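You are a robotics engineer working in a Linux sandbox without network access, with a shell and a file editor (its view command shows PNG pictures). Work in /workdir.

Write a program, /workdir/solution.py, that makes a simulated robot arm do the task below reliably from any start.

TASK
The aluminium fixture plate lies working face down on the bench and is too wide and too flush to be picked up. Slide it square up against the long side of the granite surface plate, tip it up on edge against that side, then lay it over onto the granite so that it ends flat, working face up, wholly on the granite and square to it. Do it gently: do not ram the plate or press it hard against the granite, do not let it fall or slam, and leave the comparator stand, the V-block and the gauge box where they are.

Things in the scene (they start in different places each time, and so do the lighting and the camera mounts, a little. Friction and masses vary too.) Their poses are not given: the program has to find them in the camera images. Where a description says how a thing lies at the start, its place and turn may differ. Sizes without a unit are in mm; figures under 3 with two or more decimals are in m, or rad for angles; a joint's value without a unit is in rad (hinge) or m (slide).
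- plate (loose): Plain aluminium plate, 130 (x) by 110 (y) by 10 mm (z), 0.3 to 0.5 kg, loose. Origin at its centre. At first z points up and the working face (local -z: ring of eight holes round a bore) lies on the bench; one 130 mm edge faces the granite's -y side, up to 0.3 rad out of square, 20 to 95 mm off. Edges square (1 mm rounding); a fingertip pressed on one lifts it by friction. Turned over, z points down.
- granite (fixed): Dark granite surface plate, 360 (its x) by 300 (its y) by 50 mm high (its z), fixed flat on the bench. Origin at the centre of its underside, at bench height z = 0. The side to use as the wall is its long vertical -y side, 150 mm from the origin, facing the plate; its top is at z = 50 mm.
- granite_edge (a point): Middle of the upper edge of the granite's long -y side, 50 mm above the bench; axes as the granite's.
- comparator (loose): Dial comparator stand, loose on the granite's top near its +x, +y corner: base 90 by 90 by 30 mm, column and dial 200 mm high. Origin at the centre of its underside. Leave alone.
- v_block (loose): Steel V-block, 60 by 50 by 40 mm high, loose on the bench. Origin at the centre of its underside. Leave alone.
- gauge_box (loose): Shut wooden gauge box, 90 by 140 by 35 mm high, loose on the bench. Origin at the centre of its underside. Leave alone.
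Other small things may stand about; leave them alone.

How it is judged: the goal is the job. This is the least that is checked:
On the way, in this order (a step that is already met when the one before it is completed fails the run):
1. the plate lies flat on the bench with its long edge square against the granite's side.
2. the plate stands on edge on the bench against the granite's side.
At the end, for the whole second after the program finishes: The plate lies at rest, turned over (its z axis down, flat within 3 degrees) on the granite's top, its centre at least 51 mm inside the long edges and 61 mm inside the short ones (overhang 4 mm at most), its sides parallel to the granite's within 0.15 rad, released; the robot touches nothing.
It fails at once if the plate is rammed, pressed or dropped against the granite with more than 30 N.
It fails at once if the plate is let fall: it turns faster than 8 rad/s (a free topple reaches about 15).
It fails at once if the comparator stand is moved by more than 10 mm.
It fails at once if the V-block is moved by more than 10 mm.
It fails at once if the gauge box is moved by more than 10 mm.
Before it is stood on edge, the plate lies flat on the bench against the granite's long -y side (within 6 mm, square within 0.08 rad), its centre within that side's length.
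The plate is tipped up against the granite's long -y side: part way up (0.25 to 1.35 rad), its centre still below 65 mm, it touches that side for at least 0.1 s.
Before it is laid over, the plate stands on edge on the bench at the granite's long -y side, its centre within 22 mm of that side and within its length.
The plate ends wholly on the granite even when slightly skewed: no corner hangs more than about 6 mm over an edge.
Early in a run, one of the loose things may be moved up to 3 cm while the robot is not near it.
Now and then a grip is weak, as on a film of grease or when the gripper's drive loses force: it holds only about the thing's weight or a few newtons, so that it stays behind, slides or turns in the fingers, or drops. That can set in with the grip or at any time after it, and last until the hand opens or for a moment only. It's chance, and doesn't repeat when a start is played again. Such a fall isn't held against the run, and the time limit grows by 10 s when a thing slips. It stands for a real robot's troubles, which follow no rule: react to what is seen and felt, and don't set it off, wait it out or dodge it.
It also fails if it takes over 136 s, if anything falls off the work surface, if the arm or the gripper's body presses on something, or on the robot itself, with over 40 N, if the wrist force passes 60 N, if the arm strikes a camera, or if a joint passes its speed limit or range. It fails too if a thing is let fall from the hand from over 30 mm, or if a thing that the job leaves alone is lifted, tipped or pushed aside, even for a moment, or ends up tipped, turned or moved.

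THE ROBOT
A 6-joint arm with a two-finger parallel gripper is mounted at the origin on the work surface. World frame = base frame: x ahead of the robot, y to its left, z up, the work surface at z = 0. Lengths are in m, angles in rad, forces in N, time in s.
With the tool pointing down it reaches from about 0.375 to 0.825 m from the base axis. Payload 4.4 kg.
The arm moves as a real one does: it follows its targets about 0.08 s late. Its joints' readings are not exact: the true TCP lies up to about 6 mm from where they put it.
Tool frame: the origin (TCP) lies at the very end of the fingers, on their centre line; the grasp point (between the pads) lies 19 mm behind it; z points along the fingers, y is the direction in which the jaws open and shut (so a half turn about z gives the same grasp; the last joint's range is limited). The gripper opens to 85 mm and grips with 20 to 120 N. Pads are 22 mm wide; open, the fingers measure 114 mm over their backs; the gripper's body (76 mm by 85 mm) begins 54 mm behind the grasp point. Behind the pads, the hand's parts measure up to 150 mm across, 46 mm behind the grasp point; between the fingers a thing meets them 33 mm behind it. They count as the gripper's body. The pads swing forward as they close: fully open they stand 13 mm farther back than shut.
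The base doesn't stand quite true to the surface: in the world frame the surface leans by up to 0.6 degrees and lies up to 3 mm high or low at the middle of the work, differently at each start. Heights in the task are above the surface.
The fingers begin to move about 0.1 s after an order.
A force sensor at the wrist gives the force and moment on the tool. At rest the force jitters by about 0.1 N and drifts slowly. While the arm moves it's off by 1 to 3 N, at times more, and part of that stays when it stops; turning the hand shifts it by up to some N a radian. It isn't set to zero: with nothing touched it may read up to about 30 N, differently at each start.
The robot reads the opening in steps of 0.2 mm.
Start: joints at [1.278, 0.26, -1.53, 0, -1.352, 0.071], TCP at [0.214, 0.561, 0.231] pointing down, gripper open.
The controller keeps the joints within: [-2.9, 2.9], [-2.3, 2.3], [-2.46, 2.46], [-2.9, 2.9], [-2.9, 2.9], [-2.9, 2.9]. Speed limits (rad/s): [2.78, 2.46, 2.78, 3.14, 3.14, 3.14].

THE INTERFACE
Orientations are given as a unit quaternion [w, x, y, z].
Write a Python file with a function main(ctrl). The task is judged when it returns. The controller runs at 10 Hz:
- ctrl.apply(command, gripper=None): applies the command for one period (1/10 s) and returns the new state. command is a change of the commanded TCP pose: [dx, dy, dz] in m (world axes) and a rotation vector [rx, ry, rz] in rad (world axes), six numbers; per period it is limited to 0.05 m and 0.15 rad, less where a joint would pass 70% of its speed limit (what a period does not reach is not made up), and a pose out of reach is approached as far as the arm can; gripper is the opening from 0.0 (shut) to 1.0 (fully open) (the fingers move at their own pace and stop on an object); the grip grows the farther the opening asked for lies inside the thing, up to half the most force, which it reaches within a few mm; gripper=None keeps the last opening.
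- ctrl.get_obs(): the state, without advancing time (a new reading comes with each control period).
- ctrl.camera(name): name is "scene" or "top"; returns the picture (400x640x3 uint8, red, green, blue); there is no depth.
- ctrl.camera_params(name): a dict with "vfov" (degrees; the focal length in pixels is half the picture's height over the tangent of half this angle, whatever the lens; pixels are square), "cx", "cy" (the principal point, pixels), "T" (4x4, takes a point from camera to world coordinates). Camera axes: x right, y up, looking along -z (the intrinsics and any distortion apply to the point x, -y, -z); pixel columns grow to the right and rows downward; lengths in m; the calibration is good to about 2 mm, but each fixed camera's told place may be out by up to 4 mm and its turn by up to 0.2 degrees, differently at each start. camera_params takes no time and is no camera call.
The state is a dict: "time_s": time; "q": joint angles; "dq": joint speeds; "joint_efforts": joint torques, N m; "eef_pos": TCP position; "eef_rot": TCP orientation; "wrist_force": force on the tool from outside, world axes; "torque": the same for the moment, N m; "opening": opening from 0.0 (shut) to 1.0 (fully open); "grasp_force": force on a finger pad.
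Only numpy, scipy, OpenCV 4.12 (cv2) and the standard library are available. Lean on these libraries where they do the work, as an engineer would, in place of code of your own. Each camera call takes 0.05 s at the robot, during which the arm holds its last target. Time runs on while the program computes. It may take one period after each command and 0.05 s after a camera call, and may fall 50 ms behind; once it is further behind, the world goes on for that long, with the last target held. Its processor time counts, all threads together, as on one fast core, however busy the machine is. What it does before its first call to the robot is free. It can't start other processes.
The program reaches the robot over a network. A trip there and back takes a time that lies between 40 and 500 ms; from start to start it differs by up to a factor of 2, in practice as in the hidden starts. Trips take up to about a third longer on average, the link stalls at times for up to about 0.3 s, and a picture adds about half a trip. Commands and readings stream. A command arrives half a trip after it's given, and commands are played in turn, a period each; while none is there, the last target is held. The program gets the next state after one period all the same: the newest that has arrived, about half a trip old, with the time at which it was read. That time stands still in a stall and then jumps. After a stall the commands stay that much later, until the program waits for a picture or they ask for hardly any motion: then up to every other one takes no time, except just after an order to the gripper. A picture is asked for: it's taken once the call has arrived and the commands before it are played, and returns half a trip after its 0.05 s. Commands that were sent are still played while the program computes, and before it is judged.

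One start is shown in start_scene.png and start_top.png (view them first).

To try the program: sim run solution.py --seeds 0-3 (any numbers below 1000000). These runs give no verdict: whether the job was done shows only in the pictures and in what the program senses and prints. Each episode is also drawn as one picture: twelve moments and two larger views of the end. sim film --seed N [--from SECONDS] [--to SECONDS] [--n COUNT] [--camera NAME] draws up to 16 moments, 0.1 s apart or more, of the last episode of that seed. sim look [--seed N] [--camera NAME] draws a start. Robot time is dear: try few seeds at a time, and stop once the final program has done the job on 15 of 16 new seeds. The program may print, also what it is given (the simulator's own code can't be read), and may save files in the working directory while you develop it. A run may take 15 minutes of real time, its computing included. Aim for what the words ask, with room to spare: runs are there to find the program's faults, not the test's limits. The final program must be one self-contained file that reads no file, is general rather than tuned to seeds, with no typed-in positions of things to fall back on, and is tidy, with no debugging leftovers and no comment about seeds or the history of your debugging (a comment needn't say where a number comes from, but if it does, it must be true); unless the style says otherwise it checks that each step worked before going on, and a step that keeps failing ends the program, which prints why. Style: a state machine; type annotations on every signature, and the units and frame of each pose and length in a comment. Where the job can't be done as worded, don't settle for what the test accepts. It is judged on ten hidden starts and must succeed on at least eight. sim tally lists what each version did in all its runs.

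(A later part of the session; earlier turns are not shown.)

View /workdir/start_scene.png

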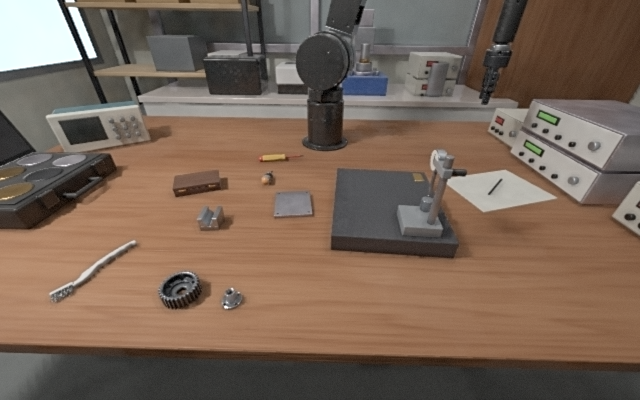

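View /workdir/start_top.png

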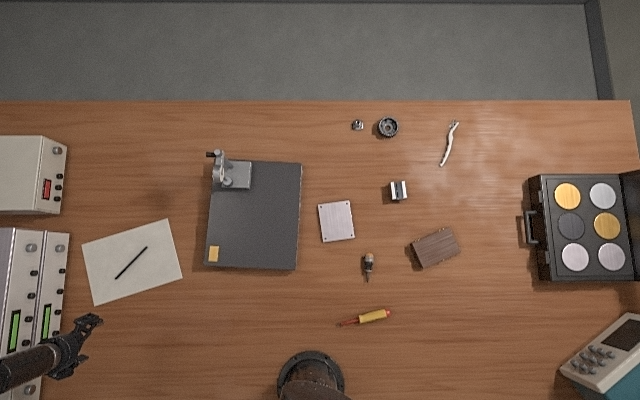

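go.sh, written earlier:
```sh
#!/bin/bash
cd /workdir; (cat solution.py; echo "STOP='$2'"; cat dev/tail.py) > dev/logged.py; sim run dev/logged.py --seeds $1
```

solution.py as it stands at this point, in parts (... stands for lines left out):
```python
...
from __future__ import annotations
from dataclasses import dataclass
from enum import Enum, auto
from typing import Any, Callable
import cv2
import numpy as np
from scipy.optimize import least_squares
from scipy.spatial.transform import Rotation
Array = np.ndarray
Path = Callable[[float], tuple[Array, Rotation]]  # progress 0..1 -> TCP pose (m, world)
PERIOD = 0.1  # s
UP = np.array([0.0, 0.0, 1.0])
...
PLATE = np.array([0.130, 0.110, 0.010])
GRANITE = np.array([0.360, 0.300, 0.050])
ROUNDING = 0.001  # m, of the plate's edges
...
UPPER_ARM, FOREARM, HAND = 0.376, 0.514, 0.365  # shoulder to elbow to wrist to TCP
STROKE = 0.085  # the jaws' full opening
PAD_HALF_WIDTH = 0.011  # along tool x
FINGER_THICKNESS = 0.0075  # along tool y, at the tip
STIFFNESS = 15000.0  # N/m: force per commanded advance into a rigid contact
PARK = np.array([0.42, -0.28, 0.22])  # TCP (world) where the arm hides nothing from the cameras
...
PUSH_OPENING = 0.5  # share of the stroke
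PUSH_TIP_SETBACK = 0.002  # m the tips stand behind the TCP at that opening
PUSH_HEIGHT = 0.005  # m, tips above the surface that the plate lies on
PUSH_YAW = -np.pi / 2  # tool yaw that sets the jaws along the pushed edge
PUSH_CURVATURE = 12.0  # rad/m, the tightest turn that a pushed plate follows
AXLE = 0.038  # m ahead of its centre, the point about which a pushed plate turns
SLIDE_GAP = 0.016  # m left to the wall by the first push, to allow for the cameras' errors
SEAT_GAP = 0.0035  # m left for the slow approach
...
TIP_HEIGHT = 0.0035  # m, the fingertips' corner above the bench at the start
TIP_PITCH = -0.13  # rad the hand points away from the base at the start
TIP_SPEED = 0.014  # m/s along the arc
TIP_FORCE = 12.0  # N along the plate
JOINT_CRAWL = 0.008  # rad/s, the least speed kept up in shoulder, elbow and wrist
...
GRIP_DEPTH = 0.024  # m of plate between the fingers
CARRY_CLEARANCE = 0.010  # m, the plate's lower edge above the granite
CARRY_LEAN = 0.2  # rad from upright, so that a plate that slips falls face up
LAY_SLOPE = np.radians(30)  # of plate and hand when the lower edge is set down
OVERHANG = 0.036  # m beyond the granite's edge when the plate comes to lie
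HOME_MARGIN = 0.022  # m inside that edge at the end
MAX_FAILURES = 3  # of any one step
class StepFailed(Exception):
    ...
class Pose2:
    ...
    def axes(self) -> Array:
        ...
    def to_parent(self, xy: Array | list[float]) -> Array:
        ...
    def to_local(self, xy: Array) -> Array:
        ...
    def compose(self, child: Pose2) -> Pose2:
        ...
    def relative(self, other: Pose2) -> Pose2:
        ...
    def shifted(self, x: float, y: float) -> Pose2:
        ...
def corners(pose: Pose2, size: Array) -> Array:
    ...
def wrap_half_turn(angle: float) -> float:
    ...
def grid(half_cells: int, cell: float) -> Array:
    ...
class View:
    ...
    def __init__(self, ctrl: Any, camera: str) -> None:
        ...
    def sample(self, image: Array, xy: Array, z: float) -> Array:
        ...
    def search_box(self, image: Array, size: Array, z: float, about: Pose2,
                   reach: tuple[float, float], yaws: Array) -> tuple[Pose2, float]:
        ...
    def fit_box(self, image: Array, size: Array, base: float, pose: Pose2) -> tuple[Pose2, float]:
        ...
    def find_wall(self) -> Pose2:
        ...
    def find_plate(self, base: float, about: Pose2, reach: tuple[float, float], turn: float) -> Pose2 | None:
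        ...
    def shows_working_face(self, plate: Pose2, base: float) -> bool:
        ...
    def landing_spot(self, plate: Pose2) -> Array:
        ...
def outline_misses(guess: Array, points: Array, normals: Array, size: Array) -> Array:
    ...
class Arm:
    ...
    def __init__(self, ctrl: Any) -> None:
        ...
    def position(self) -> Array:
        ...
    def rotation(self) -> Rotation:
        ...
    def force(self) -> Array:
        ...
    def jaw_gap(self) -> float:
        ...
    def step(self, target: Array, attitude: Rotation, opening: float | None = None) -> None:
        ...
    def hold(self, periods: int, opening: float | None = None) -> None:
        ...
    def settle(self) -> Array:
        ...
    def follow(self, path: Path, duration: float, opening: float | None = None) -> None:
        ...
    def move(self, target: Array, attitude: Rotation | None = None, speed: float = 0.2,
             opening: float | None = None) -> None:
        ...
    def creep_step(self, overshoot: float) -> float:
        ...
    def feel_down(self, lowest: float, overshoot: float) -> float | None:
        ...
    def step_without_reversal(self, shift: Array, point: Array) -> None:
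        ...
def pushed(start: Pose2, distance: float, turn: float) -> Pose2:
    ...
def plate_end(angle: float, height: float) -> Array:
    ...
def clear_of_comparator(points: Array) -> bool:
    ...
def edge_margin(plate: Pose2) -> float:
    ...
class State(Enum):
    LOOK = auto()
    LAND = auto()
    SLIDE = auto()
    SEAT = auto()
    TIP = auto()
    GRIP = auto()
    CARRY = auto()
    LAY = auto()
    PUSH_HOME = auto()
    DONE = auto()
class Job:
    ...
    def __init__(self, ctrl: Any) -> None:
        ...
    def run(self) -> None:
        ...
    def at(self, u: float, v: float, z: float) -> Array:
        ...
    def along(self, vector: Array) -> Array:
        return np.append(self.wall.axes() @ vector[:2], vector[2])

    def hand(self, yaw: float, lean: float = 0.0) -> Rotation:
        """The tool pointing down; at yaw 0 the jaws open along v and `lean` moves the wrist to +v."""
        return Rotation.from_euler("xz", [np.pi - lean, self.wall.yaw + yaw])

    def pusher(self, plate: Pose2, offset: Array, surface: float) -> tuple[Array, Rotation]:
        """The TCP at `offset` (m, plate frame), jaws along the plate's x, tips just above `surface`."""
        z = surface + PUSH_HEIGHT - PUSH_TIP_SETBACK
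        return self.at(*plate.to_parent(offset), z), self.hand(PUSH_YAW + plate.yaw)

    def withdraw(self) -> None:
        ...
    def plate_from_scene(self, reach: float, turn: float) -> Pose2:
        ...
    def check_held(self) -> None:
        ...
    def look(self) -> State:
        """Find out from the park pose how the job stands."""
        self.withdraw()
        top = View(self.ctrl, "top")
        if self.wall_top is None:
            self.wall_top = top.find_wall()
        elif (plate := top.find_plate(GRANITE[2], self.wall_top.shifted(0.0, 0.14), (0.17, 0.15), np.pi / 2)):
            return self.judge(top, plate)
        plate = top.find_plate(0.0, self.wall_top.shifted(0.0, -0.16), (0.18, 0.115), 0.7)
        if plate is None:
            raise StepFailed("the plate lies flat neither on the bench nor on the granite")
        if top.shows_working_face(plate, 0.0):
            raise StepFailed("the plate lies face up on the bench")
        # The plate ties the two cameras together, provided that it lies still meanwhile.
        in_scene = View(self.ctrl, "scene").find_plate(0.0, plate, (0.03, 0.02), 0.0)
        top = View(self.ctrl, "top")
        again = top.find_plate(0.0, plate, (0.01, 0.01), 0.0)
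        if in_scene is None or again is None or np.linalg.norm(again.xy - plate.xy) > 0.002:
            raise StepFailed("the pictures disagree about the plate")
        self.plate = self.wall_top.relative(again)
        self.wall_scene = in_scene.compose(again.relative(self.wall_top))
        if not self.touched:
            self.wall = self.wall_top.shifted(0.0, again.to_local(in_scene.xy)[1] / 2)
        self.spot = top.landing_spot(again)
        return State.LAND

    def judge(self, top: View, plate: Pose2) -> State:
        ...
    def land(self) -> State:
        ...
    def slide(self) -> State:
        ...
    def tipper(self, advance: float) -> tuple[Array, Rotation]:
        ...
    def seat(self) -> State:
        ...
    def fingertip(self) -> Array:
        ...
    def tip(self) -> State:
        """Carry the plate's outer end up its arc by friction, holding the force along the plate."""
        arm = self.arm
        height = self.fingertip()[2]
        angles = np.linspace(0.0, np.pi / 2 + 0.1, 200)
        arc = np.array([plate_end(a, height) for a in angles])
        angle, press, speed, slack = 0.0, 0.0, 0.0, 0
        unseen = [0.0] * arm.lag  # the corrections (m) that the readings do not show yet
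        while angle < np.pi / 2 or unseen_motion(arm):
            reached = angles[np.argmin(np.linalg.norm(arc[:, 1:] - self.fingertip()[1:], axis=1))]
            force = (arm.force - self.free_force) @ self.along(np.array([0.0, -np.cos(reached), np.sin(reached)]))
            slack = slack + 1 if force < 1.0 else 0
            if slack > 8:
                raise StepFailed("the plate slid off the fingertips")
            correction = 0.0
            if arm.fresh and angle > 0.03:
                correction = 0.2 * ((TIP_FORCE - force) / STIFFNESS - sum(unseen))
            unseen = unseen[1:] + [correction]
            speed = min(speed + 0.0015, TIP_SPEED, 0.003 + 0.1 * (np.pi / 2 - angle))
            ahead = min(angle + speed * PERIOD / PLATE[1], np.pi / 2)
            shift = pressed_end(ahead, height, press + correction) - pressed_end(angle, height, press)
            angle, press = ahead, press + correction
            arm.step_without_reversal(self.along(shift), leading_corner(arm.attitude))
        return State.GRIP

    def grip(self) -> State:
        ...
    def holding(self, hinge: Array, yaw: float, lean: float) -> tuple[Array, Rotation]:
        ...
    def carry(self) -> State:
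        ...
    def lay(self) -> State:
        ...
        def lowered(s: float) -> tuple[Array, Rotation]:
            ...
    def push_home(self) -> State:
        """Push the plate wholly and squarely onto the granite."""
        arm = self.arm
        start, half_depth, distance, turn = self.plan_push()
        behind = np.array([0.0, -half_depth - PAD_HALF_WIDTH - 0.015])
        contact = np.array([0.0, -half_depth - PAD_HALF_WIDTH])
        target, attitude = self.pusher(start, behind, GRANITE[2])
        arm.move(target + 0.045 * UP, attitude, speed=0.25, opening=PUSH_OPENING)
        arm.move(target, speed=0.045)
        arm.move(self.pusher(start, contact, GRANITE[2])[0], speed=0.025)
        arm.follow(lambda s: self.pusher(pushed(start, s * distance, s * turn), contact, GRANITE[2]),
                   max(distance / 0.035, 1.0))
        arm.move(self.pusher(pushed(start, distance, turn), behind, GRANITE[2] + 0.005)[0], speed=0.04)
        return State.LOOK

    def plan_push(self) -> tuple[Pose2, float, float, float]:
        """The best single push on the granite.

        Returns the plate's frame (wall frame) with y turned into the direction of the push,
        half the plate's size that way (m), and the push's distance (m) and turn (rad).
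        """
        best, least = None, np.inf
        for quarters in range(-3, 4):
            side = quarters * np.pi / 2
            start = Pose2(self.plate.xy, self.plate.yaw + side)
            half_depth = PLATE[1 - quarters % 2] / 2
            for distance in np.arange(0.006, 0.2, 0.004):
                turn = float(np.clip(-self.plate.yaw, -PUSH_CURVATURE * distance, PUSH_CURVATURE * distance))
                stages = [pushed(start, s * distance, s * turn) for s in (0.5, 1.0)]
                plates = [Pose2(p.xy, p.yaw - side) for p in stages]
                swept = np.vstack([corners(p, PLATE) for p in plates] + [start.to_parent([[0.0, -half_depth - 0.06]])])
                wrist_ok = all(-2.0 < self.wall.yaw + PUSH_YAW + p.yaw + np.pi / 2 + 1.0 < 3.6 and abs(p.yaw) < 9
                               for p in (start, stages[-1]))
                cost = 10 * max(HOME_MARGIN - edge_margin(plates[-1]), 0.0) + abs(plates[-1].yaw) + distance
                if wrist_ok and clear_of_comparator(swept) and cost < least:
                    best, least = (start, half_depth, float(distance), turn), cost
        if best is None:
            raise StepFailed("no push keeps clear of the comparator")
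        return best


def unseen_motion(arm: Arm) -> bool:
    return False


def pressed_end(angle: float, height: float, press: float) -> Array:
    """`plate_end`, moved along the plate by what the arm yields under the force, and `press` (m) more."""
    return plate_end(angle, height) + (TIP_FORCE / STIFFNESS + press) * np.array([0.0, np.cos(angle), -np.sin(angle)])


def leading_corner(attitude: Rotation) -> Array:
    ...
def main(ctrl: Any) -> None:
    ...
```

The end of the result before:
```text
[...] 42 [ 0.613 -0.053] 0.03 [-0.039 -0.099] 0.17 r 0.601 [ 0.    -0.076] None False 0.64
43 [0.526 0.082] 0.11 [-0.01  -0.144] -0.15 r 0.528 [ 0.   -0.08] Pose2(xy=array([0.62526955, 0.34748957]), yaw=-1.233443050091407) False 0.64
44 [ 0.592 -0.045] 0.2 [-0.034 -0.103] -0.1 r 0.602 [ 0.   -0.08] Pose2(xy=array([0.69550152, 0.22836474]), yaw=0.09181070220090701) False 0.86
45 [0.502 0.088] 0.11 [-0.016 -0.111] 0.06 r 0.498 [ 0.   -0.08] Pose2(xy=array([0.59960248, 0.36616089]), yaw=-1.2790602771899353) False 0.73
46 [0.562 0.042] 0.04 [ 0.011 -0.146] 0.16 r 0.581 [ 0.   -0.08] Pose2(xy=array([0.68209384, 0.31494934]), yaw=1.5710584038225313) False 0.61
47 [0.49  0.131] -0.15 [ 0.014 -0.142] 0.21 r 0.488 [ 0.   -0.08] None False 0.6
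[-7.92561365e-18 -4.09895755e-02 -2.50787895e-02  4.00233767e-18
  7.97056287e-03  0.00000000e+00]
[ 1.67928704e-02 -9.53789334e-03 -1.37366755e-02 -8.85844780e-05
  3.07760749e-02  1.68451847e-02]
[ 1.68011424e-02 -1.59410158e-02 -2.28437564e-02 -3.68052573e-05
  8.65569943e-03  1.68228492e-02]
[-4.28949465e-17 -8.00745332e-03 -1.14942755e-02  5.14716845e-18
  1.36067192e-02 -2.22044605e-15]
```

```bash
cd /workdir && python3 - <<'E'
s=open('solution.py').read()
def rep(a,b):
    global s
    assert a in s,a
    s=s.replace(a,b)
rep('''def unseen_motion(arm: Arm) -> bool:
    return False


''','')
rep(" or unseen_motion(arm)","")
rep("self.wall_top.shifted(0.0, 0.14), (0.17, 0.15)","self.wall_top.shifted(0.0, 0.085), (0.17, 0.09)")
rep('''                wrist_ok = all(-2.0 < self.wall.yaw + PUSH_YAW + p.yaw + np.pi / 2 + 1.0 < 3.6 and abs(p.yaw) < 9
                               for p in (start, stages[-1]))
''','')
rep("wrist_ok and ","")
rep("range(-3, 4)","range(4)")
rep('''offset: Array, surface: float) -> tuple''','''offset: Array, surface: float, yaw: float = PUSH_YAW) -> tuple''')
rep("self.hand(PUSH_YAW + plate.yaw)","self.hand(yaw + plate.yaw)")
rep('''        target, attitude = self.pusher(start, behind, GRANITE[2])
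''','''        # Of the two like grasps, take the one that keeps the last joint within its range.
        easiest = np.arctan2(*self.wall.xy[::-1]) - self.wall.yaw - 0.9
        yaw = PUSH_YAW + np.pi * round((easiest - PUSH_YAW - start.yaw - turn / 2) / np.pi)
        target, attitude = self.pusher(start, behind, GRANITE[2], yaw)
''')
rep("contact, GRANITE[2])","contact, GRANITE[2], yaw)")
rep("GRANITE[2] + 0.005)","GRANITE[2] + 0.005, yaw)")
open('solution.py','w').write(s)
E
cat > dev/sh.py <<'E'
import pickle,numpy as np,sys
from scipy.spatial.transform import Rotation as Ro
np.set_printoptions(precision=1,suppress=True,linewidth=220,floatmode='fixed')
d=pickle.load(open(f'dev/r_{sys.argv[1]}.pkl','rb'));L=d['log'];tags=sys.argv[2].split(',');k=int(sys.argv[3])
for i,o in enumerate(L):
    if o['tag'] not in tags or i%k: continue
    xy,yaw,b=o['wall'];R=Ro.from_euler('z',yaw).as_matrix();O=np.r_[xy,b]
    p=(o['eef_pos']-O)@R*1e3;f=(o['wrist_force']-o['free'])@R
    th=np.arctan2(p[2]-4,-(p[1]+11)-4)
    print(i,o['tag'],'%.1f'%o['time_s'],(o['cmd']-O)@R*1e3,p,'F',f,('Fr %.1f Ft %.1f'%(-f[1]*np.cos(th)+f[2]*np.sin(th),f[1]*np.sin(th)+f[2]*np.cos(th))) if o['tag']=='tip' else '','%.2f %.0f'%(o['opening'],o['grasp_force']),(o['dq']*1e3).round().astype(int),o['lag'])
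E
dev/go.sh 1
```

```text
seed 1: ran (66.81 s, 0.33 s of it while the program computed)
  peaks (forces smoothed over 0.04 s; joint_speed as a share of its limit): {'wrist_N': 21.3, 'joint_speed': 0.47}
  printed:
       0.0 s  LOOK
       2.7 s  LAND
      12.4 s  SLIDE
      15.3 s  SEAT
      24.1 s  TIP
      37.6 s  GRIP
      42.5 s  CARRY
      48.5 s  LAY
      57.1 s  PUSH_HOME
      63.0 s  LOOK
    On the granite: 24 mm inside its edges, -0.004 rad out of square.
    Done: the plate lies face up and square on the granite.
    log 0
seed 1 drawn, picture: /workdir/pics/film_11_1.png
1 run
```

View /workdir/pics/film_11_1.png

```bash
cd /workdir; python3 dev/sh.py 0 seat 4; python3 dev/sh.py 0 tip 2; python3 dev/sh.py 0 grip,carry,lay,push_home 3; sim film --seed 1 --from 40 --to 62 --n 16
```

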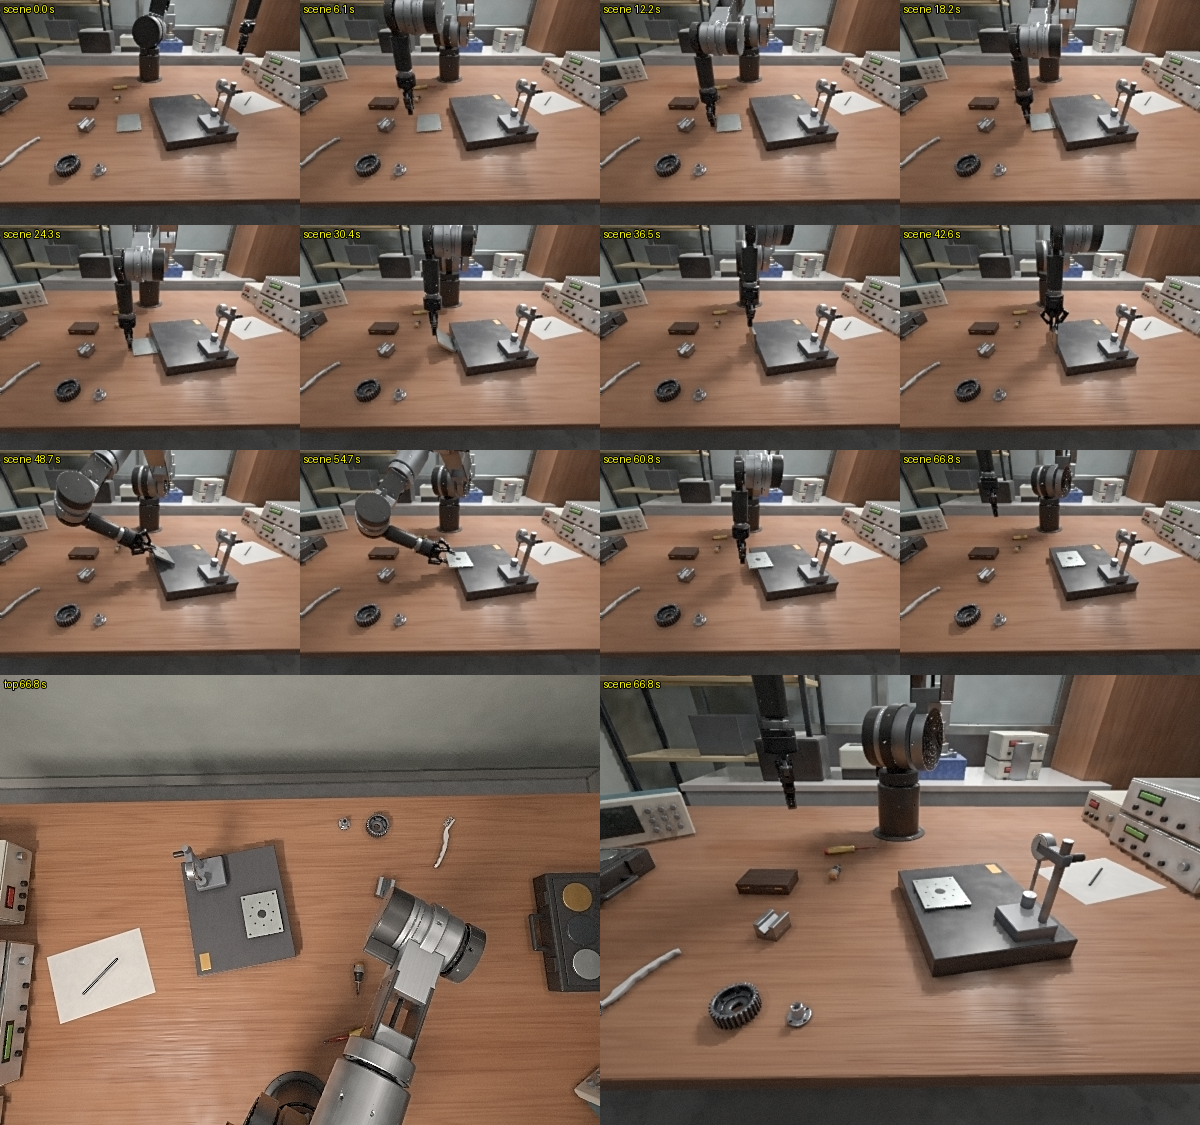

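```text
132 seat 15.9 [ -30.6 -137.0    4.0] [ -30.9 -135.5    2.1] F [ -2.0 -11.1  -6.3]  0.00 0 [-12 -25   2   0 -10  -5] 4
136 seat 16.4 [ -27.8 -127.1    4.0] [ -30.4 -136.9    5.0] F [ -2.0 -11.3  -5.8]  0.00 0 [-1  1  2 -1  1 -1] 4
140 seat 16.7 [ -27.0 -124.5    4.0] [ -27.3 -128.9    5.0] F [ -2.0 -11.0  -5.8]  0.00 0 [41 -1 -1  0 -2 37] 4
144 seat 17.1 [ -27.0 -124.4    4.0] [ -26.5 -124.1    5.3] F [-0.4  0.4 -0.1]  0.00 0 [  1  -2 -11   0   0   3] 4
148 seat 17.5 [ -27.0 -123.8    4.0] [ -26.8 -124.0    5.0] F [ 0.4 -0.4  0.4]  0.00 0 [0 1 1 0 0 0] 4
152 seat 17.9 [ -27.0 -123.2    4.0] [ -27.7 -123.8    4.7] F [ 0.0  0.4 -0.0]  0.00 0 [ -2 -13  -8   1  20   0] 4
156 seat 18.4 [ -27.0 -122.6    4.0] [ -27.0 -123.0    4.5] F [-0.2 -0.9  1.0]  -0.00 1 [  3  -8 -11  -1  13  18] 4
160 seat 18.7 [ -27.0 -122.0    4.0] [ -26.9 -122.5    4.6] F [-0.1 -0.7 -0.1]  0.00 0 [  4  -9 -11  -1  10   7] 4
164 seat 19.1 [ -27.0 -121.4    4.0] [ -26.9 -122.1    4.6] F [-0.2 -0.7 -0.2]  0.00 0 [  2  -9 -12   0  11  22] 4
168 seat 19.6 [ -27.0 -120.8    3.9] [ -26.9 -121.4    4.6] F [-0.0 -0.7 -0.1]  0.00 0 [  2  -8 -13  -1  10   0] 4
172 seat 20.0 [ -27.0 -120.2    3.9] [ -26.9 -120.8    4.6] F [-0.3 -0.7  0.1]  0.00 0 [  3  -7 -12  -2  11  -1] 4
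176 seat 20.3 [ -27.0 -119.6    3.9] [ -26.9 -120.3    4.6] F [-0.2 -0.7  0.0]  0.00 0 [  0  -8 -12   1  12  -1] 4
180 seat 20.8 [ -27.0 -119.0    3.9] [ -26.9 -119.7    4.6] F [-0.2 -1.0  0.2]  0.00 1 [  2  -8 -10  -1  10  -1] 4
184 seat 21.2 [ -27.0 -118.4    3.9] [ -26.8 -118.7    4.5] F [-0.2 -1.0  0.5]  0.00 1 [  0  -8 -10   2  12   0] 4
188 seat 21.5 [ -27.0 -117.8    3.9] [ -26.9 -118.1    4.5] F [-0.1 -0.8  0.7]  0.00 1 [  2  -8 -12  -2  12  15] 4
192 seat 21.9 [ -27.0 -117.2    3.9] [ -26.9 -117.5    4.5] F [-0.2 -0.8  0.7]  0.00 1 [  2  -8 -13   0  13   4] 4
196 seat 22.4 [ -27.0 -116.6    3.8] [ -26.9 -116.9    4.4] F [-0.1 -0.9  1.0]  0.00 1 [  0  -9 -11  -1  10   0] 4
200 seat 22.7 [ -27.0 -116.0    3.8] [ -26.9 -116.4    4.4] F [-0.2 -1.0  0.7]  0.00 1 [  1  -7 -13   0  12   1] 4
204 seat 23.1 [ -27.0 -115.4    3.8] [ -26.9 -115.8    4.4] F [-0.1 -0.6  0.9]  0.00 1 [  3  -8 -12   0  12  -1] 4
208 seat 23.6 [ -27.0 -114.8    3.8] [ -26.9 -115.2    4.4] F [-0.2 -0.6  0.7]  0.00 1 [  1  -8 -12   1  12   2] 4
212 seat 24.0 [ -27.0 -114.2    3.8] [ -26.7 -114.4    4.4] F [ 0.9 -2.7  0.3]  -0.00 1 [  1  -8 -11   0  15   0] 4
214 tip 24.2 [ -27.0 -120.7    3.9] [ -26.7 -121.0    4.4] F [ 0.6 -6.1  0.4] Fr 6.1 Ft 0.4 -0.00 3 [  2  -8 -11   0  14  -1] 4
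216 tip 24.3 [ -27.0 -120.7    4.7] [ -26.7 -120.9    4.4] F [ 0.6 -8.6  0.2] Fr 8.6 Ft 0.1 -0.00 4 [ -1  -8 -11  -2  13   1] 4
218 tip 24.5 [ -27.0 -120.7    6.0] [ -26.7 -120.9    4.4] F [  0.4 -10.0  -0.0] Fr 10.0 Ft -0.0 -0.00 5 [  0  -8 -12   0  13   1] 4
220 tip 24.8 [ -27.0 -120.8    7.9] [ -26.7 -120.8    4.9] F [  1.6 -10.1  -2.6] Fr 10.0 Ft -2.7 -0.00 5 [ -1 -15 -13   0   7   1] 4
222 tip 24.9 [ -27.1 -120.7   10.4] [ -26.7 -120.8    6.1] F [ 1.4 -9.9 -2.5] Fr 9.9 Ft -2.7 -0.00 5 [  0 -25 -17   0  10   0] 4
224 tip 25.1 [ -27.1 -120.6   13.1] [ -26.7 -120.8    7.6] F [ 1.5 -9.5 -2.1] Fr 9.4 Ft -2.4 -0.00 5 [ -1 -28 -18  -1   9   1] 4
226 tip 25.4 [ -27.1 -120.4   15.8] [ -26.8 -120.8   10.3] F [ 1.4 -7.7 -2.2] Fr 7.5 Ft -2.7 -0.00 4 [ -1 -39 -24   0   9  -1] 4
228 tip 25.5 [ -27.1 -120.1   18.5] [ -26.9 -120.7   12.5] F [ 1.6 -5.3 -2.5] Fr 5.0 Ft -2.9 -0.00 3 [ -1 -39 -25   0   8   0] 4
230 tip 25.8 [ -27.1 -119.7   21.1] [ -26.9 -120.4   15.8] F [ 0.0 -9.5 -1.8] Fr 9.3 Ft -2.8 -0.00 5 [  2 -38 -23  -1   7  -1] 4
232 tip 25.9 [ -27.1 -119.3   23.8] [ -26.9 -120.1   18.4] F [ 0.1 -8.6 -1.2] Fr 8.4 Ft -2.3 -0.00 4 [  3 -38 -24   0  10   0] 4
234 tip 26.1 [ -27.1 -118.8   26.5] [ -26.8 -119.8   20.6] F [ 0.2 -9.1 -1.3] Fr 8.8 Ft -2.7 -0.00 5 [  4 -39 -25  -1   8   8] 4
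236 tip 26.4 [ -27.1 -118.3   29.1] [ -26.8 -119.3   24.0] F [ 0.3 -8.2 -1.3] Fr 7.9 Ft -2.8 -0.00 4 [  2 -39 -25  -1   7   6] 4
238 tip 26.6 [ -27.1 -117.7   31.7] [ -26.8 -118.9   26.6] F [ 0.0 -8.3 -1.0] Fr 7.9 Ft -2.7 -0.00 4 [  4 -39 -25  -1   8  22] 4
240 tip 26.7 [ -27.1 -117.0   34.3] [ -26.8 -118.6   28.0] F [ 0.4 -8.1 -0.6] Fr 7.8 Ft -2.5 -0.00 4 [  4 -39 -23   0   8   1] 4
242 tip 26.9 [ -27.1 -116.2   36.8] [ -26.8 -117.7   31.8] F [ 0.1 -7.7 -0.5] Fr 7.3 Ft -2.5 -0.00 4 [  6 -38 -25   0   8  12] 4
244 tip 27.1 [ -27.1 -115.4   39.3] [ -26.8 -117.1   34.3] F [ 0.4 -8.1 -0.2] Fr 7.7 Ft -2.5 -0.00 4 [  6 -39 -23   0   9  -1] 4
246 tip 27.4 [ -27.1 -114.5   41.8] [ -26.7 -116.3   37.1] F [ 0.1 -7.8  0.1] Fr 7.5 Ft -2.3 -0.00 4 [  6 -39 -26   1   9   0] 4
248 tip 27.5 [ -27.1 -113.5   44.3] [ -26.7 -115.6   39.4] F [ 0.3 -7.8  0.3] Fr 7.4 Ft -2.4 -0.00 4 [  7 -38 -25   0   8  24] 4
250 tip 27.7 [ -27.1 -112.5   46.7] [ -26.7 -114.7   41.9] F [ 0.1 -7.9  0.2] Fr 7.5 Ft -2.7 -0.00 4 [  7 -37 -26   0   9   6] 4
252 tip 27.9 [ -27.1 -111.4   49.2] [ -26.7 -113.7   44.6] F [ 0.0 -8.0  0.5] Fr 7.6 Ft -2.6 -0.00 4 [  7 -37 -24   0   7   8] 4
254 tip 28.1 [ -27.1 -110.3   51.6] [ -26.7 -112.7   47.0] F [ 0.4 -8.1  1.1] Fr 7.9 Ft -2.2 -0.00 4 [  5 -37 -25  -2   6   9] 4
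256 tip 28.4 [ -27.1 -109.1   54.0] [ -26.7 -111.6   49.6] F [ 0.4 -8.3  1.2] Fr 8.0 Ft -2.5 -0.00 4 [  8 -39 -24   1   7   9] 4
258 tip 28.5 [ -27.1 -107.8   56.3] [ -26.6 -110.7   51.5] F [ 0.4 -8.2  1.7] Fr 8.1 Ft -2.1 -0.00 4 [ 10 -38 -26   1   9   9] 4
260 tip 28.8 [ -27.1 -106.5   58.7] [ -26.6 -109.2   54.5] F [ 0.2 -7.9  1.6] Fr 7.7 Ft -2.3 -0.00 4 [ 10 -38 -24   0   8  10] 4
262 tip 28.9 [ -27.1 -105.1   60.9] [ -26.6 -108.1   56.6] F [ 0.2 -7.8  1.9] Fr 7.7 Ft -2.2 -0.00 4 [ 10 -34 -25   1   9  11] 4
264 tip 29.1 [ -27.1 -103.6   63.2] [ -26.6 -107.1   58.3] F [ 0.2 -7.9  2.1] Fr 7.8 Ft -2.2 -0.00 4 [ 12 -37 -25  -1   7  11] 4
266 tip 29.4 [ -27.1 -102.1   65.3] [ -26.6 -105.2   61.6] F [ 0.1 -7.9  2.4] Fr 8.0 Ft -2.2 -0.00 4 [ 12 -35 -24   1   9  11] 4
268 tip 29.6 [ -27.1 -100.6   67.5] [ -26.6 -103.7   63.8] F [ 0.5 -7.7  2.7] Fr 7.9 Ft -2.1 -0.00 4 [ 11 -36 -25   1   8  12] 4
270 tip 29.8 [-27.1 -99.0  69.6] [ -26.5 -102.2   65.9] F [-0.0 -7.9  3.1] Fr 8.2 Ft -2.0 -0.00 4 [ 14 -37 -24   1   7  13] 4
272 tip 29.9 [-27.1 -97.3  71.6] [ -26.5 -100.7   68.1] F [ 0.2 -7.8  3.1] Fr 8.1 Ft -2.1 -0.00 4 [ 14 -36 -23  -1   8  14] 4
274 tip 30.1 [-27.1 -95.6  73.6] [-26.5 -99.0  70.3] F [-0.4 -7.8  4.0] Fr 8.6 Ft -1.7 -0.00 4 [ 13 -35 -23   1   7  12] 4
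276 tip 30.3 [-27.1 -93.8  75.6] [-26.5 -97.6  72.0] F [-0.3 -7.8  4.1] Fr 8.6 Ft -1.8 -0.00 5 [ 14 -34 -24   2   8  13] 4
278 tip 30.5 [-27.1 -92.0  77.5] [-26.4 -95.9  74.1] F [-0.4 -8.2  4.4] Fr 9.1 Ft -2.0 0.00 5 [ 15 -34 -24   0   8  15] 4
280 tip 30.7 [-27.1 -90.1  79.4] [-26.4 -94.0  76.2] F [-0.5 -8.0  4.9] Fr 9.3 Ft -1.8 0.00 5 [ 15 -36 -24   0   8  16] 4
282 tip 30.9 [-27.1 -88.2  81.2] [-26.4 -92.0  78.3] F [-0.4 -8.4  5.1] Fr 9.6 Ft -2.2 0.00 5 [ 15 -33 -25   0   9  17] 4
284 tip 31.1 [-27.1 -86.3  83.0] [-26.3 -90.0  80.3] F [-0.7 -8.1  5.9] Fr 9.9 Ft -1.7 -0.00 5 [ 14 -35 -25   0   8  15] 4
286 tip 31.3 [-27.1 -84.3  84.7] [-26.3 -88.3  81.9] F [-0.9 -8.3  6.5] Fr 10.4 Ft -1.6 -0.00 6 [ 16 -32 -23   0   8  17] 4
288 tip 31.5 [-27.1 -82.3  86.3] [-26.2 -86.3  83.7] F [-0.6 -8.4  6.9] Fr 10.7 Ft -1.6 -0.00 6 [ 15 -33 -24  -1   9  17] 4
290 tip 31.7 [-27.1 -80.2  87.9] [-26.2 -84.3  85.5] F [-1.1 -8.7  7.9] Fr 11.7 Ft -1.5 -0.00 6 [ 17 -34 -22  -1   9  17] 4
292 tip 32.0 [-27.1 -78.1  89.5] [-26.1 -81.8  87.5] F [-0.8 -8.3  8.3] Fr 11.7 Ft -1.3 -0.00 6 [ 18 -31 -23   0   7  19] 4
294 tip 32.1 [-27.1 -75.9  91.0] [-26.1 -80.2  88.7] F [-0.9 -8.6  8.6] Fr 12.1 Ft -1.5 -0.00 6 [ 18 -31 -21   0   9  17] 4
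296 tip 32.3 [-27.1 -73.7  92.5] [-26.1 -77.8  90.5] F [-1.2 -8.4  9.4] Fr 12.6 Ft -1.2 -0.00 6 [ 18 -31 -23   3   8  19] 4
298 tip 32.5 [-27.1 -71.5  93.9] [-26.0 -76.1  91.7] F [-1.0 -8.3  9.8] Fr 12.8 Ft -1.2 -0.00 7 [ 16 -30 -21   1  11  21] 4
300 tip 32.7 [-27.1 -69.2  95.2] [-26.0 -73.0  93.7] F [-1.0 -8.5 10.6] Fr 13.5 Ft -1.3 -0.00 7 [ 19 -29 -23   0   9  19] 4
302 tip 33.0 [-27.1 -66.9  96.5] [-25.9 -70.6  95.2] F [-1.1 -7.8 11.4] Fr 13.8 Ft -0.7 -0.00 7 [ 20 -29 -21   0  10  20] 4
304 tip 33.1 [-27.1 -64.6  97.7] [-25.9 -68.3  96.5] F [-1.3 -7.8 11.5] Fr 13.8 Ft -1.0 -0.00 7 [ 20 -27 -23  -1   7  22] 4
306 tip 33.3 [-27.1 -62.2  98.9] [-25.8 -66.0  97.7] F [-1.0 -7.7 12.3] Fr 14.5 Ft -0.9 -0.00 7 [ 20 -27 -20   0   6  21] 4
308 tip 33.6 [-27.1 -59.8 100.0] [-25.8 -63.1  99.1] F [-1.3 -6.8 12.2] Fr 14.0 Ft -0.5 -0.00 7 [ 21 -26 -22   1   8  23] 4
310 tip 33.7 [-27.1 -57.4 101.0] [-25.8 -61.4  99.9] F [-0.8 -6.7 12.9] Fr 14.5 Ft -0.4 -0.00 7 [ 21 -23 -21   0   8  21] 4
312 tip 33.9 [-27.1 -54.9 102.0] [-25.7 -58.2 101.4] F [-1.1 -6.4 12.9] Fr 14.4 Ft -0.7 -0.00 8 [ 22 -24 -21   0   8  23] 4
314 tip 34.1 [-27.1 -52.4 102.9] [-25.8 -55.9 102.4] F [-0.1 -5.8 12.0] Fr 13.3 Ft -0.7 -0.00 7 [ 21 -24 -21  -1   9  23] 4
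316 tip 34.4 [-27.1 -49.9 103.7] [-25.8 -53.3 103.4] F [-0.1 -5.4 11.5] Fr 12.7 Ft -0.9 -0.00 7 [ 21 -23 -19  -2   7  22] 4
318 tip 34.6 [-27.1 -47.4 104.5] [-25.8 -50.6 104.3] F [ 0.1 -4.5 11.8] Fr 12.6 Ft -0.3 -0.00 6 [ 22 -23 -18  -2   9  23] 4
320 tip 34.8 [-27.1 -44.8 105.2] [-25.8 -48.0 105.2] F [-0.2 -4.5 11.5] Fr 12.3 Ft -0.7 -0.00 6 [ 22 -21 -17  -2   9  23] 4
322 tip 34.9 [-27.1 -42.2 105.8] [-25.8 -46.2 105.7] F [ 0.3 -4.1 11.4] Fr 12.1 Ft -0.6 -0.00 6 [ 22 -21 -18  -3   7  23] 4
324 tip 35.1 [-27.1 -39.6 106.3] [-25.8 -43.2 106.5] F [ 0.4 -3.3 11.7] Fr 12.1 Ft -0.0 -0.00 6 [ 25 -19 -18  -3   7  23] 4
326 tip 35.4 [-27.1 -36.9 106.8] [-25.8 -40.1 107.3] F [ 0.3 -2.8 11.5] Fr 11.8 Ft 0.0 -0.00 6 [ 24 -20 -15  -4   9  25] 4
328 tip 35.5 [-27.1 -34.3 107.2] [-25.8 -37.8 107.8] F [ 0.6 -2.9 11.7] Fr 12.1 Ft -0.3 -0.00 6 [ 24 -19 -17  -3   8  26] 4
330 tip 35.7 [-27.1 -31.6 107.5] [-25.7 -35.1 108.3] F [ 0.5 -2.3 11.8] Fr 12.0 Ft -0.0 -0.00 6 [ 24 -17 -17  -3   9  25] 4
332 tip 36.0 [-27.1 -29.0 107.8] [-25.7 -32.2 108.7] F [ 0.3 -1.9 12.4] Fr 12.5 Ft 0.1 -0.00 6 [ 25 -15 -15  -4   8  27] 4
334 tip 36.1 [-27.1 -26.4 108.0] [-25.7 -29.9 109.0] F [ 0.5 -1.7 12.2] Fr 12.3 Ft 0.0 -0.00 6 [ 24 -14 -16  -3   9  26] 4
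336 tip 36.4 [-27.1 -24.3 108.1] [-25.7 -26.8 109.4] F [ 0.6 -1.3 12.4] Fr 12.4 Ft 0.1 -0.00 6 [ 25 -13 -15  -3   7  27] 4
338 tip 36.5 [-27.1 -22.5 108.2] [-25.7 -24.6 109.6] F [ 0.8 -1.0 12.0] Fr 12.1 Ft 0.1 -0.00 6 [ 22 -13 -16  -3  10  25] 4
340 tip 36.8 [-27.1 -21.1 108.2] [-25.7 -21.9 109.7] F [ 0.8 -0.5 12.8] Fr 12.8 Ft 0.3 -0.00 6 [ 18 -10 -14  -2   9  19] 4
342 tip 36.9 [-27.1 -19.9 108.2] [-25.7 -20.1 109.8] F [ 0.6 -0.0 12.9] Fr 12.9 Ft 0.6 -0.00 7 [ 14  -9 -12  -2  10  16] 4
344 tip 37.1 [-27.1 -18.9 108.3] [-25.7 -18.5 109.9] F [ 1.1 -0.0 12.9] Fr 12.9 Ft 0.4 -0.00 7 [ 12 -10 -11  -1   9  12] 4
346 tip 37.4 [-27.1 -18.1 108.3] [-25.7 -17.3 109.9] F [ 1.1  0.1 12.9] Fr 12.9 Ft 0.4 -0.00 7 [ 11 -10 -12   0  10  12] 4
348 tip 37.6 [-27.1 -17.4 108.3] [-25.7 -16.2 109.9] F [ 1.1  0.4 12.9] Fr 12.9 Ft 0.6 -0.00 7 [ 7 -9 -9 -3  9 11] 4
351 grip 37.9 [-27.1 -17.3 113.6] [-25.7 -15.0 110.0] F [ 1.2  0.5 12.8]  -0.00 7 [  6  -7 -11  -1  11   6] 4
354 grip 38.1 [-27.1 -17.3 129.7] [-25.7 -14.5 110.1] F [2.5 0.5 9.3]  -0.00 5 [  0 -11  -5   2  -1   0] 4
357 grip 38.5 [-27.1 -17.3 135.0] [-31.0 -15.5 118.5] F [-0.7  1.2 -0.5]  0.00 0 [   1  -84   24  -11 -127    1] 4
360 grip 38.7 [-26.2 -16.1 135.0] [-26.0 -16.6 136.6] F [-0.2  0.4  0.2]  0.00 0 [  0 -17  29  -4 -34   1] 4
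363 grip 38.9 [-24.6 -14.0 135.0] [-26.5 -16.6 137.5] F [-0.9  0.4 -0.7]  0.17 0 [   0    0   20   -2  -34 -391] 4
366 grip 39.3 [-22.7 -11.6 135.0] [-23.3 -14.6 139.8] F [-0.5  0.4 -0.1]  0.50 0 [ -12   48   35   22   -4 -128] 4
369 grip 39.6 [-21.0  -9.4 135.0] [-24.1 -13.1 139.2] F [-0.6 -0.8 -0.6]  0.50 0 [  -15   113   161    48  -145 -1266] 4
372 grip 39.9 [-19.8  -7.8 135.0] [-22.1 -11.7 138.6] F [-1.2 -0.7 -0.1]  0.50 0 [    1   125   149    -3  -155 -1275] 4
375 grip 40.2 [-19.6  -7.5 133.6] [-20.1  -9.5 137.9] F [ 0.5 -0.8  0.5]  0.50 0 [  36   81   95  -55  -99 -911] 4
378 grip 40.5 [-19.6  -7.5 117.8] [-19.0  -8.1 137.8] F [ 0.0 -1.5 -0.3]  0.50 0 [  20   31   34  -24  -37 -395] 4
381 grip 40.8 [-19.6  -7.5  96.6] [-19.4  -7.6 135.8] F [ 0.2 -1.6  0.3]  0.50 0 [ 6 37  0 -5  0 -3] 4
384 grip 41.1 [-19.6  -7.5  86.0] [-17.2  -7.4 116.3] F [ 0.3 -1.6  0.2]  0.50 0 [  1  95 -95  -1 143   0] 4
387 grip 41.5 [-19.6  -7.5  86.0] [-19.8  -7.2  92.6] F [-0.1 -1.9  0.7]  0.50 0 [  1  63 -27   1 100   0] 4
390 grip 41.7 [-19.6  -7.5  86.0] [-19.8  -7.2  85.9] F [ 0.0 -1.9 -0.1]  0.46 0 [ 0  1 -2  1  1  0] 4
393 grip 42.0 [-19.6  -7.5  86.0] [-19.7  -7.2  85.9] F [-0.1 -1.7 -0.0]  0.20 0 [-1 -1 -2  1  1  0] 4
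396 grip 42.3 [-19.6  -7.5  86.0] [-19.7  -7.2  85.9] F [-1.2 -2.3 11.1]  0.11 34 [ 0 -5  6 -1 -4  0] 4
399 carry 42.6 [-19.6  -7.9  93.6] [-19.7  -7.2  86.0] F [-0.7 -2.1 13.9]  0.10 61 [-1  0 -1 -1  0  1] 4
402 carry 42.9 [-19.6  -9.5 121.0] [-19.7  -7.2  86.0] F [-0.8 -2.2 14.1]  0.10 61 [ 1 -1  0  0  0  0] 4
405 carry 43.2 [-19.6 -10.9 143.9] [-24.2  -6.8  91.3] F [-0.5 -1.4 -5.9]  0.10 58 [  -1 -107    8   -1 -176  -16] 4
408 carry 43.5 [-20.9  -4.8 146.0] [-19.2  -7.2 123.5] F [ 0.5 -1.6 -3.5]  0.10 58 [   0 -135  118    0 -184   -7] 4
411 carry 43.8 [-26.3  21.1 145.8] [-18.7 -10.2 146.5] F [ 0.5 -1.8 -4.1]  0.10 58 [-11  -8  20   0 -43  -1] 4
414 carry 44.1 [-33.3  54.1 145.5] [-19.4  -5.5 149.1] F [ 0.7 -2.1 -4.2]  0.10 58 [ 225  -82 -128 -152    1  255] 4
417 carry 44.4 [-38.7  80.0 145.3] [-27.6  26.0 148.6] F [ 0.4 -1.7 -4.4]  0.10 58 [ 328  -85 -134 -245   28  418] 4
420 carry 44.7 [-39.9  86.2 145.3] [-33.6  58.6 148.6] F [-0.2 -1.3 -4.8]  0.10 58 [ 310  -26  -84 -220   -1  397] 4
423 carry 45.1 [-38.8  86.2 145.3] [-37.2  84.9 148.1] F [-0.2 -1.2 -4.5]  0.10 58 [119  -1 -23 -81 -37 153] 4
426 carry 45.3 [-36.5  86.3 145.2] [-39.9  86.9 147.8] F [ 0.2 -1.4 -4.2]  0.10 59 [ -1  15  -2   1 -47 162] 4
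429 carry 45.7 [-32.7  86.3 144.9] [-40.7  85.7 144.8] F [ 0.3 -2.1 -4.3]  0.10 59 [ -11  122  148   18 -126  490] 4
432 carry 45.9 [-26.9  85.5 144.4] [-38.6  85.8 144.9] F [-0.3 -1.1 -4.3]  0.10 59 [ -28  176  226   54 -201  706] 4
435 carry 46.2 [-18.9  82.2 143.1] [-35.4  85.9 144.9] F [-0.4 -0.8 -4.7]  0.10 59 [ -48  250  315   84 -277  860] 4
438 carry 46.5 [-10.2  74.0 140.8] [-28.4  84.9 144.3] F [-1.2  0.0 -3.4]  0.10 59 [-117  368  486  166 -400  943] 4
441 carry 46.8 [ -4.0  60.1 137.0] [-20.6  81.4 142.8] F [ 0.1  0.3 -4.7]  0.10 59 [-207  450  606  272 -481  938] 4
444 carry 47.1 [ -3.8  42.3 131.5] [-11.3  72.0 139.3] F [ 0.4  0.9 -4.6]  0.10 59 [-324  456  610  420 -469  899] 4
447 carry 47.4 [-10.8  25.0 124.6] [ -5.8  58.6 134.1] F [ 1.4  0.2 -3.8]  0.10 59 [-404  333  400  543 -317  836] 4
450 carry 47.7 [-22.2  12.1 117.2] [ -6.1  39.4 126.9] F [ 0.3  1.5 -4.4]  0.10 59 [-446   78    3  595  -36  656] 4
453 carry 48.0 [-33.3   4.9 111.0] [-14.0  22.3 120.7] F [ 1.8 -0.5 -3.5]  0.10 59 [-423  -62 -404  537  170  383] 4
456 carry 48.4 [-39.5   2.2 107.6] [-27.7  10.3 113.0] F [ 1.4 -0.8 -4.6]  0.10 59 [-334 -154 -458  413  214  125] 4
459 lay 48.6 [-40.0   2.0 107.3] [-38.4   4.8 108.1] F [ 0.7 -0.8 -4.0]  0.10 59 [-206  -90 -322  258  144    6] 4
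462 lay 48.9 [-40.0   2.0 107.3] [-41.4   3.3 106.3] F [ 1.7 -0.9 -4.1]  0.10 59 [ -90  -64 -149  118   74    0] 4
465 lay 49.2 [-40.0   2.0 106.0] [-40.3   2.5 107.8] F [ 1.8 -1.0 -3.8]  0.10 59 [ 0 -2  0  4  5  0] 4
468 lay 49.5 [-40.0   2.0 104.0] [-39.8   2.5 107.6] F [ 1.6 -1.1 -3.9]  0.10 59 [  1  -1  -1   1   5 -26] 4
471 lay 49.9 [-40.0   2.0 102.0] [-39.3   2.2 107.2] F [ 1.7 -1.1 -3.6]  0.10 59 [ 1  0  0  0  6 -8] 4
474 lay 50.1 [-40.0   2.0 100.0] [-40.0   2.8 103.9] F [ 1.6 -0.7 -4.0]  0.10 59 [ -1  32   0   1   7 -26] 4
477 lay 50.4 [-40.0   2.0  98.0] [-40.5   3.2 101.1] F [ 1.6 -0.9 -3.7]  0.10 59 [-2  6 -1  1  4  1] 4
480 lay 50.8 [-40.0   2.0  96.0] [-40.4   2.6  99.0] F [ 1.4 -1.1 -4.0]  0.10 59 [ 1 13 17 -2  6  1] 4
483 lay 51.0 [-40.0   2.0  94.0] [-39.6   2.1  97.6] F [ 1.7 -0.7 -3.7]  0.10 59 [ 0 12  1 -1  4 -4] 4
486 lay 51.3 [-40.0   2.0  92.7] [-39.9   2.4  95.8] F [ 2.2 -1.8  4.3]  0.10 60 [ -2  11   2   0   4 -22] 4
489 lay 51.7 [-40.0   2.0  92.7] [-39.4   2.2  94.5] F [ 1.6 -3.5 11.9]  0.10 61 [0 6 5 1 0 1] 4
492 lay 51.9 [-40.0   2.0  92.7] [-38.8   1.9  93.5] F [ 1.7 -0.5 -1.8]  0.19 1 [-2  0  0 -1  1 -1] 4
495 lay 52.3 [-40.0   2.0  92.7] [-39.3   1.6  93.2] F [ 1.7 -0.7 -1.8]  0.29 1 [1 1 1 0 1 0] 4
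498 lay 52.5 [-40.0   2.0  92.5] [-39.3   1.6  93.2] F [ 1.8 -0.5 -1.7]  0.39 1 [ 0 -1  1 -1  0  1] 4
501 lay 52.8 [-40.0   1.2  90.4] [-39.3   1.6  93.2] F [ 1.5 -0.3 -2.2]  0.48 1 [-1  0  0 -2  4  2] 4
504 lay 53.2 [-40.0  -0.3  86.2] [-39.3   1.6  93.1] F [ 1.7 -1.0 -1.2]  0.50 1 [-1  8 -1  0  0  2] 4
507 lay 53.4 [-40.0  -2.0  80.3] [-41.1   2.3  89.2] F [ 1.5 -1.1 -1.3]  0.50 1 [  1  36   0   1   0 -39] 4
510 lay 53.7 [-40.0  -3.6  73.5] [-40.0   1.1  84.7] F [ 1.7 -0.5 -1.6]  0.50 1 [  1  34  32  -1   8 -20] 4
513 lay 54.0 [-40.0  -4.8  66.1] [-39.9  -1.8  78.8] F [ 1.6 -0.3 -1.7]  0.50 1 [-14  46  22  -7  14 -21] 4
516 lay 54.4 [-40.0  -5.4  58.8] [-39.9  -3.8  70.8] F [ 1.8 -0.6 -1.8]  0.50 1 [ -5  47  20  -5  14 -23] 4
519 lay 54.6 [-40.0  -5.6  52.4] [-39.8  -4.8  63.5] F [ 1.3 -0.8 -1.7]  0.50 1 [ -3  46  19  -3  18 -20] 4
522 lay 54.9 [-40.0  -5.5  47.3] [-39.8  -5.3  56.8] F [ 1.6 -0.7 -1.9]  0.50 1 [ -1  40  14  -2  17 -19] 4
525 lay 55.2 [-40.0  -5.3  44.2] [-39.6  -5.3  50.8] F [ 1.4 -0.6  0.3]  0.50 0 [  0  32   8   1  17 -15] 4
528 lay 55.5 [-40.0  -6.5  43.9] [-40.0  -5.4  46.2] F [ 2.0 -0.7  0.6]  0.50 0 [  0  17   5  -1  10 -11] 4
531 lay 55.8 [-40.0 -21.1  47.1] [-40.0  -5.4  44.2] F [ 1.6 -0.7  0.5]  0.50 0 [ 2  8 12  0 -2  2] 4
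534 lay 56.1 [-40.0 -40.5  51.4] [-38.4 -15.2  45.7] F [ 1.9 -0.7  0.6]  0.50 0 [ -70   53  128  -33 -116    1] 4
537 lay 56.5 [-40.0 -50.3  53.6] [-39.6 -36.9  50.5] F [ 1.9 -1.4  0.2]  0.50 0 [-67  63 141 -35 -99  18] 4
540 lay 56.7 [-40.0 -50.3  83.6] [-39.8 -48.0  53.6] F [ 1.7 -0.8  0.8]  0.50 0 [-35  26  75 -15 -47   9] 4
543 lay 57.1 [-40.0 -50.3 113.6] [-40.4 -50.6  63.8] F [ 2.1 -1.3 -0.2]  0.50 0 [  -1 -200  -44    1 -109  111] 4
546 push_home 57.4 [-40.0 -50.9 112.7] [-38.5 -52.0 113.7] F [ 2.0 -0.3  1.0]  0.50 0 [   0 -206  -30   30  -71   66] 4
549 push_home 57.7 [-40.0 -52.6 110.5] [-42.4 -51.2 114.5] F [ 1.1 -1.2 -0.1]  0.50 0 [ 102   55   52 -252   -9 -290] 4
552 push_home 58.0 [-40.0 -54.9 107.5] [-43.7 -50.1 107.2] F [ 1.1 -0.6  0.0]  0.50 0 [ 229  -33  102 -414   -2 -528] 4
555 push_home 58.2 [-40.0 -57.4 104.1] [-42.0 -53.0 104.8] F [ 0.9 -0.1  0.0]  0.50 0 [ 312 -266  -54 -563  270 -742] 4
558 push_home 58.5 [-40.0 -59.7 101.1] [-39.4 -56.0 103.2] F [ 1.3 -0.1  0.7]  0.50 0 [ 339 -454 -473 -573  543 -757] 4
561 push_home 58.9 [-40.0 -61.3  98.9] [-38.9 -58.0 101.5] F [ 0.8  0.3 -0.1]  0.50 0 [ 297 -521 -641 -475  682 -590] 4
564 push_home 59.1 [-40.0 -62.0  98.0] [-39.4 -59.5 100.3] F [0.4 0.6 0.2]  0.50 0 [ 201 -407 -545 -339  578 -375] 4
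567 push_home 59.4 [-40.0 -62.0  89.8] [-40.3 -60.2  99.4] F [-0.9  0.2  0.2]  0.50 0 [  98 -218 -307 -175  311 -163] 4
570 push_home 59.7 [-40.0 -62.0  72.4] [-39.7 -61.4  98.4] F [-0.0  0.7  0.4]  0.50 0 [ 0  0 -1 -4 48 -2] 4
573 push_home 60.0 [-40.0 -62.0  56.9] [-39.6 -61.6  81.5] F [-0.8 -0.1  0.1]  0.50 0 [  1 101 -45  -1 111   0] 4
576 push_home 60.4 [-40.0 -60.9  53.0] [-40.2 -61.5  62.6] F [ 0.3  0.4 -0.3]  0.50 0 [  0  65 -23  -2  94  -1] 4
579 push_home 60.6 [-40.0 -50.9  53.0] [-40.2 -61.5  53.2] F [-0.3  0.5 -0.3]  0.50 0 [ 0 15 -4  0 16  0] 4
582 push_home 60.9 [-40.0 -46.4  53.0] [-40.8 -58.0  51.7] F [-0.2  0.0 -0.3]  0.50 0 [ 67   2 -30   2   7  63] 4
585 push_home 61.3 [-40.0 -38.9  53.0] [-40.4 -46.4  52.7] F [-0.7 -0.3 -0.5]  0.50 0 [ 14 -32  -4   0   3  22] 4
588 push_home 61.6 [-40.0 -25.6  53.0] [-39.6 -43.1  53.6] F [ 0.3 -1.2  0.5]  0.50 0 [ 48  -6 -27  -2   3  45] 4
591 push_home 61.8 [-40.0 -10.4  53.0] [-40.1 -32.6  53.3] F [ 0.0 -0.7 -0.8]  0.50 0 [ 78 -27 -27  -2   8  78] 4
594 push_home 62.1 [-40.0   2.9  53.0] [-39.8 -18.3  53.7] F [ 0.2 -1.3 -0.2]  0.50 0 [ 87 -20 -31  -1   7  88] 4
597 push_home 62.4 [-40.0  10.4  53.0] [-39.8  -2.8  53.7] F [-0.3 -0.6  0.1]  0.50 0 [ 79 -16 -21  -2   6  77] 4
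600 push_home 62.7 [-40.0   3.5  55.5] [-39.8   7.6  53.6] F [-0.1 -0.8  0.9]  0.50 0 [ 46  -8 -12  -1   3  46] 4
picture: /workdir/pics/part_0_1.png
```

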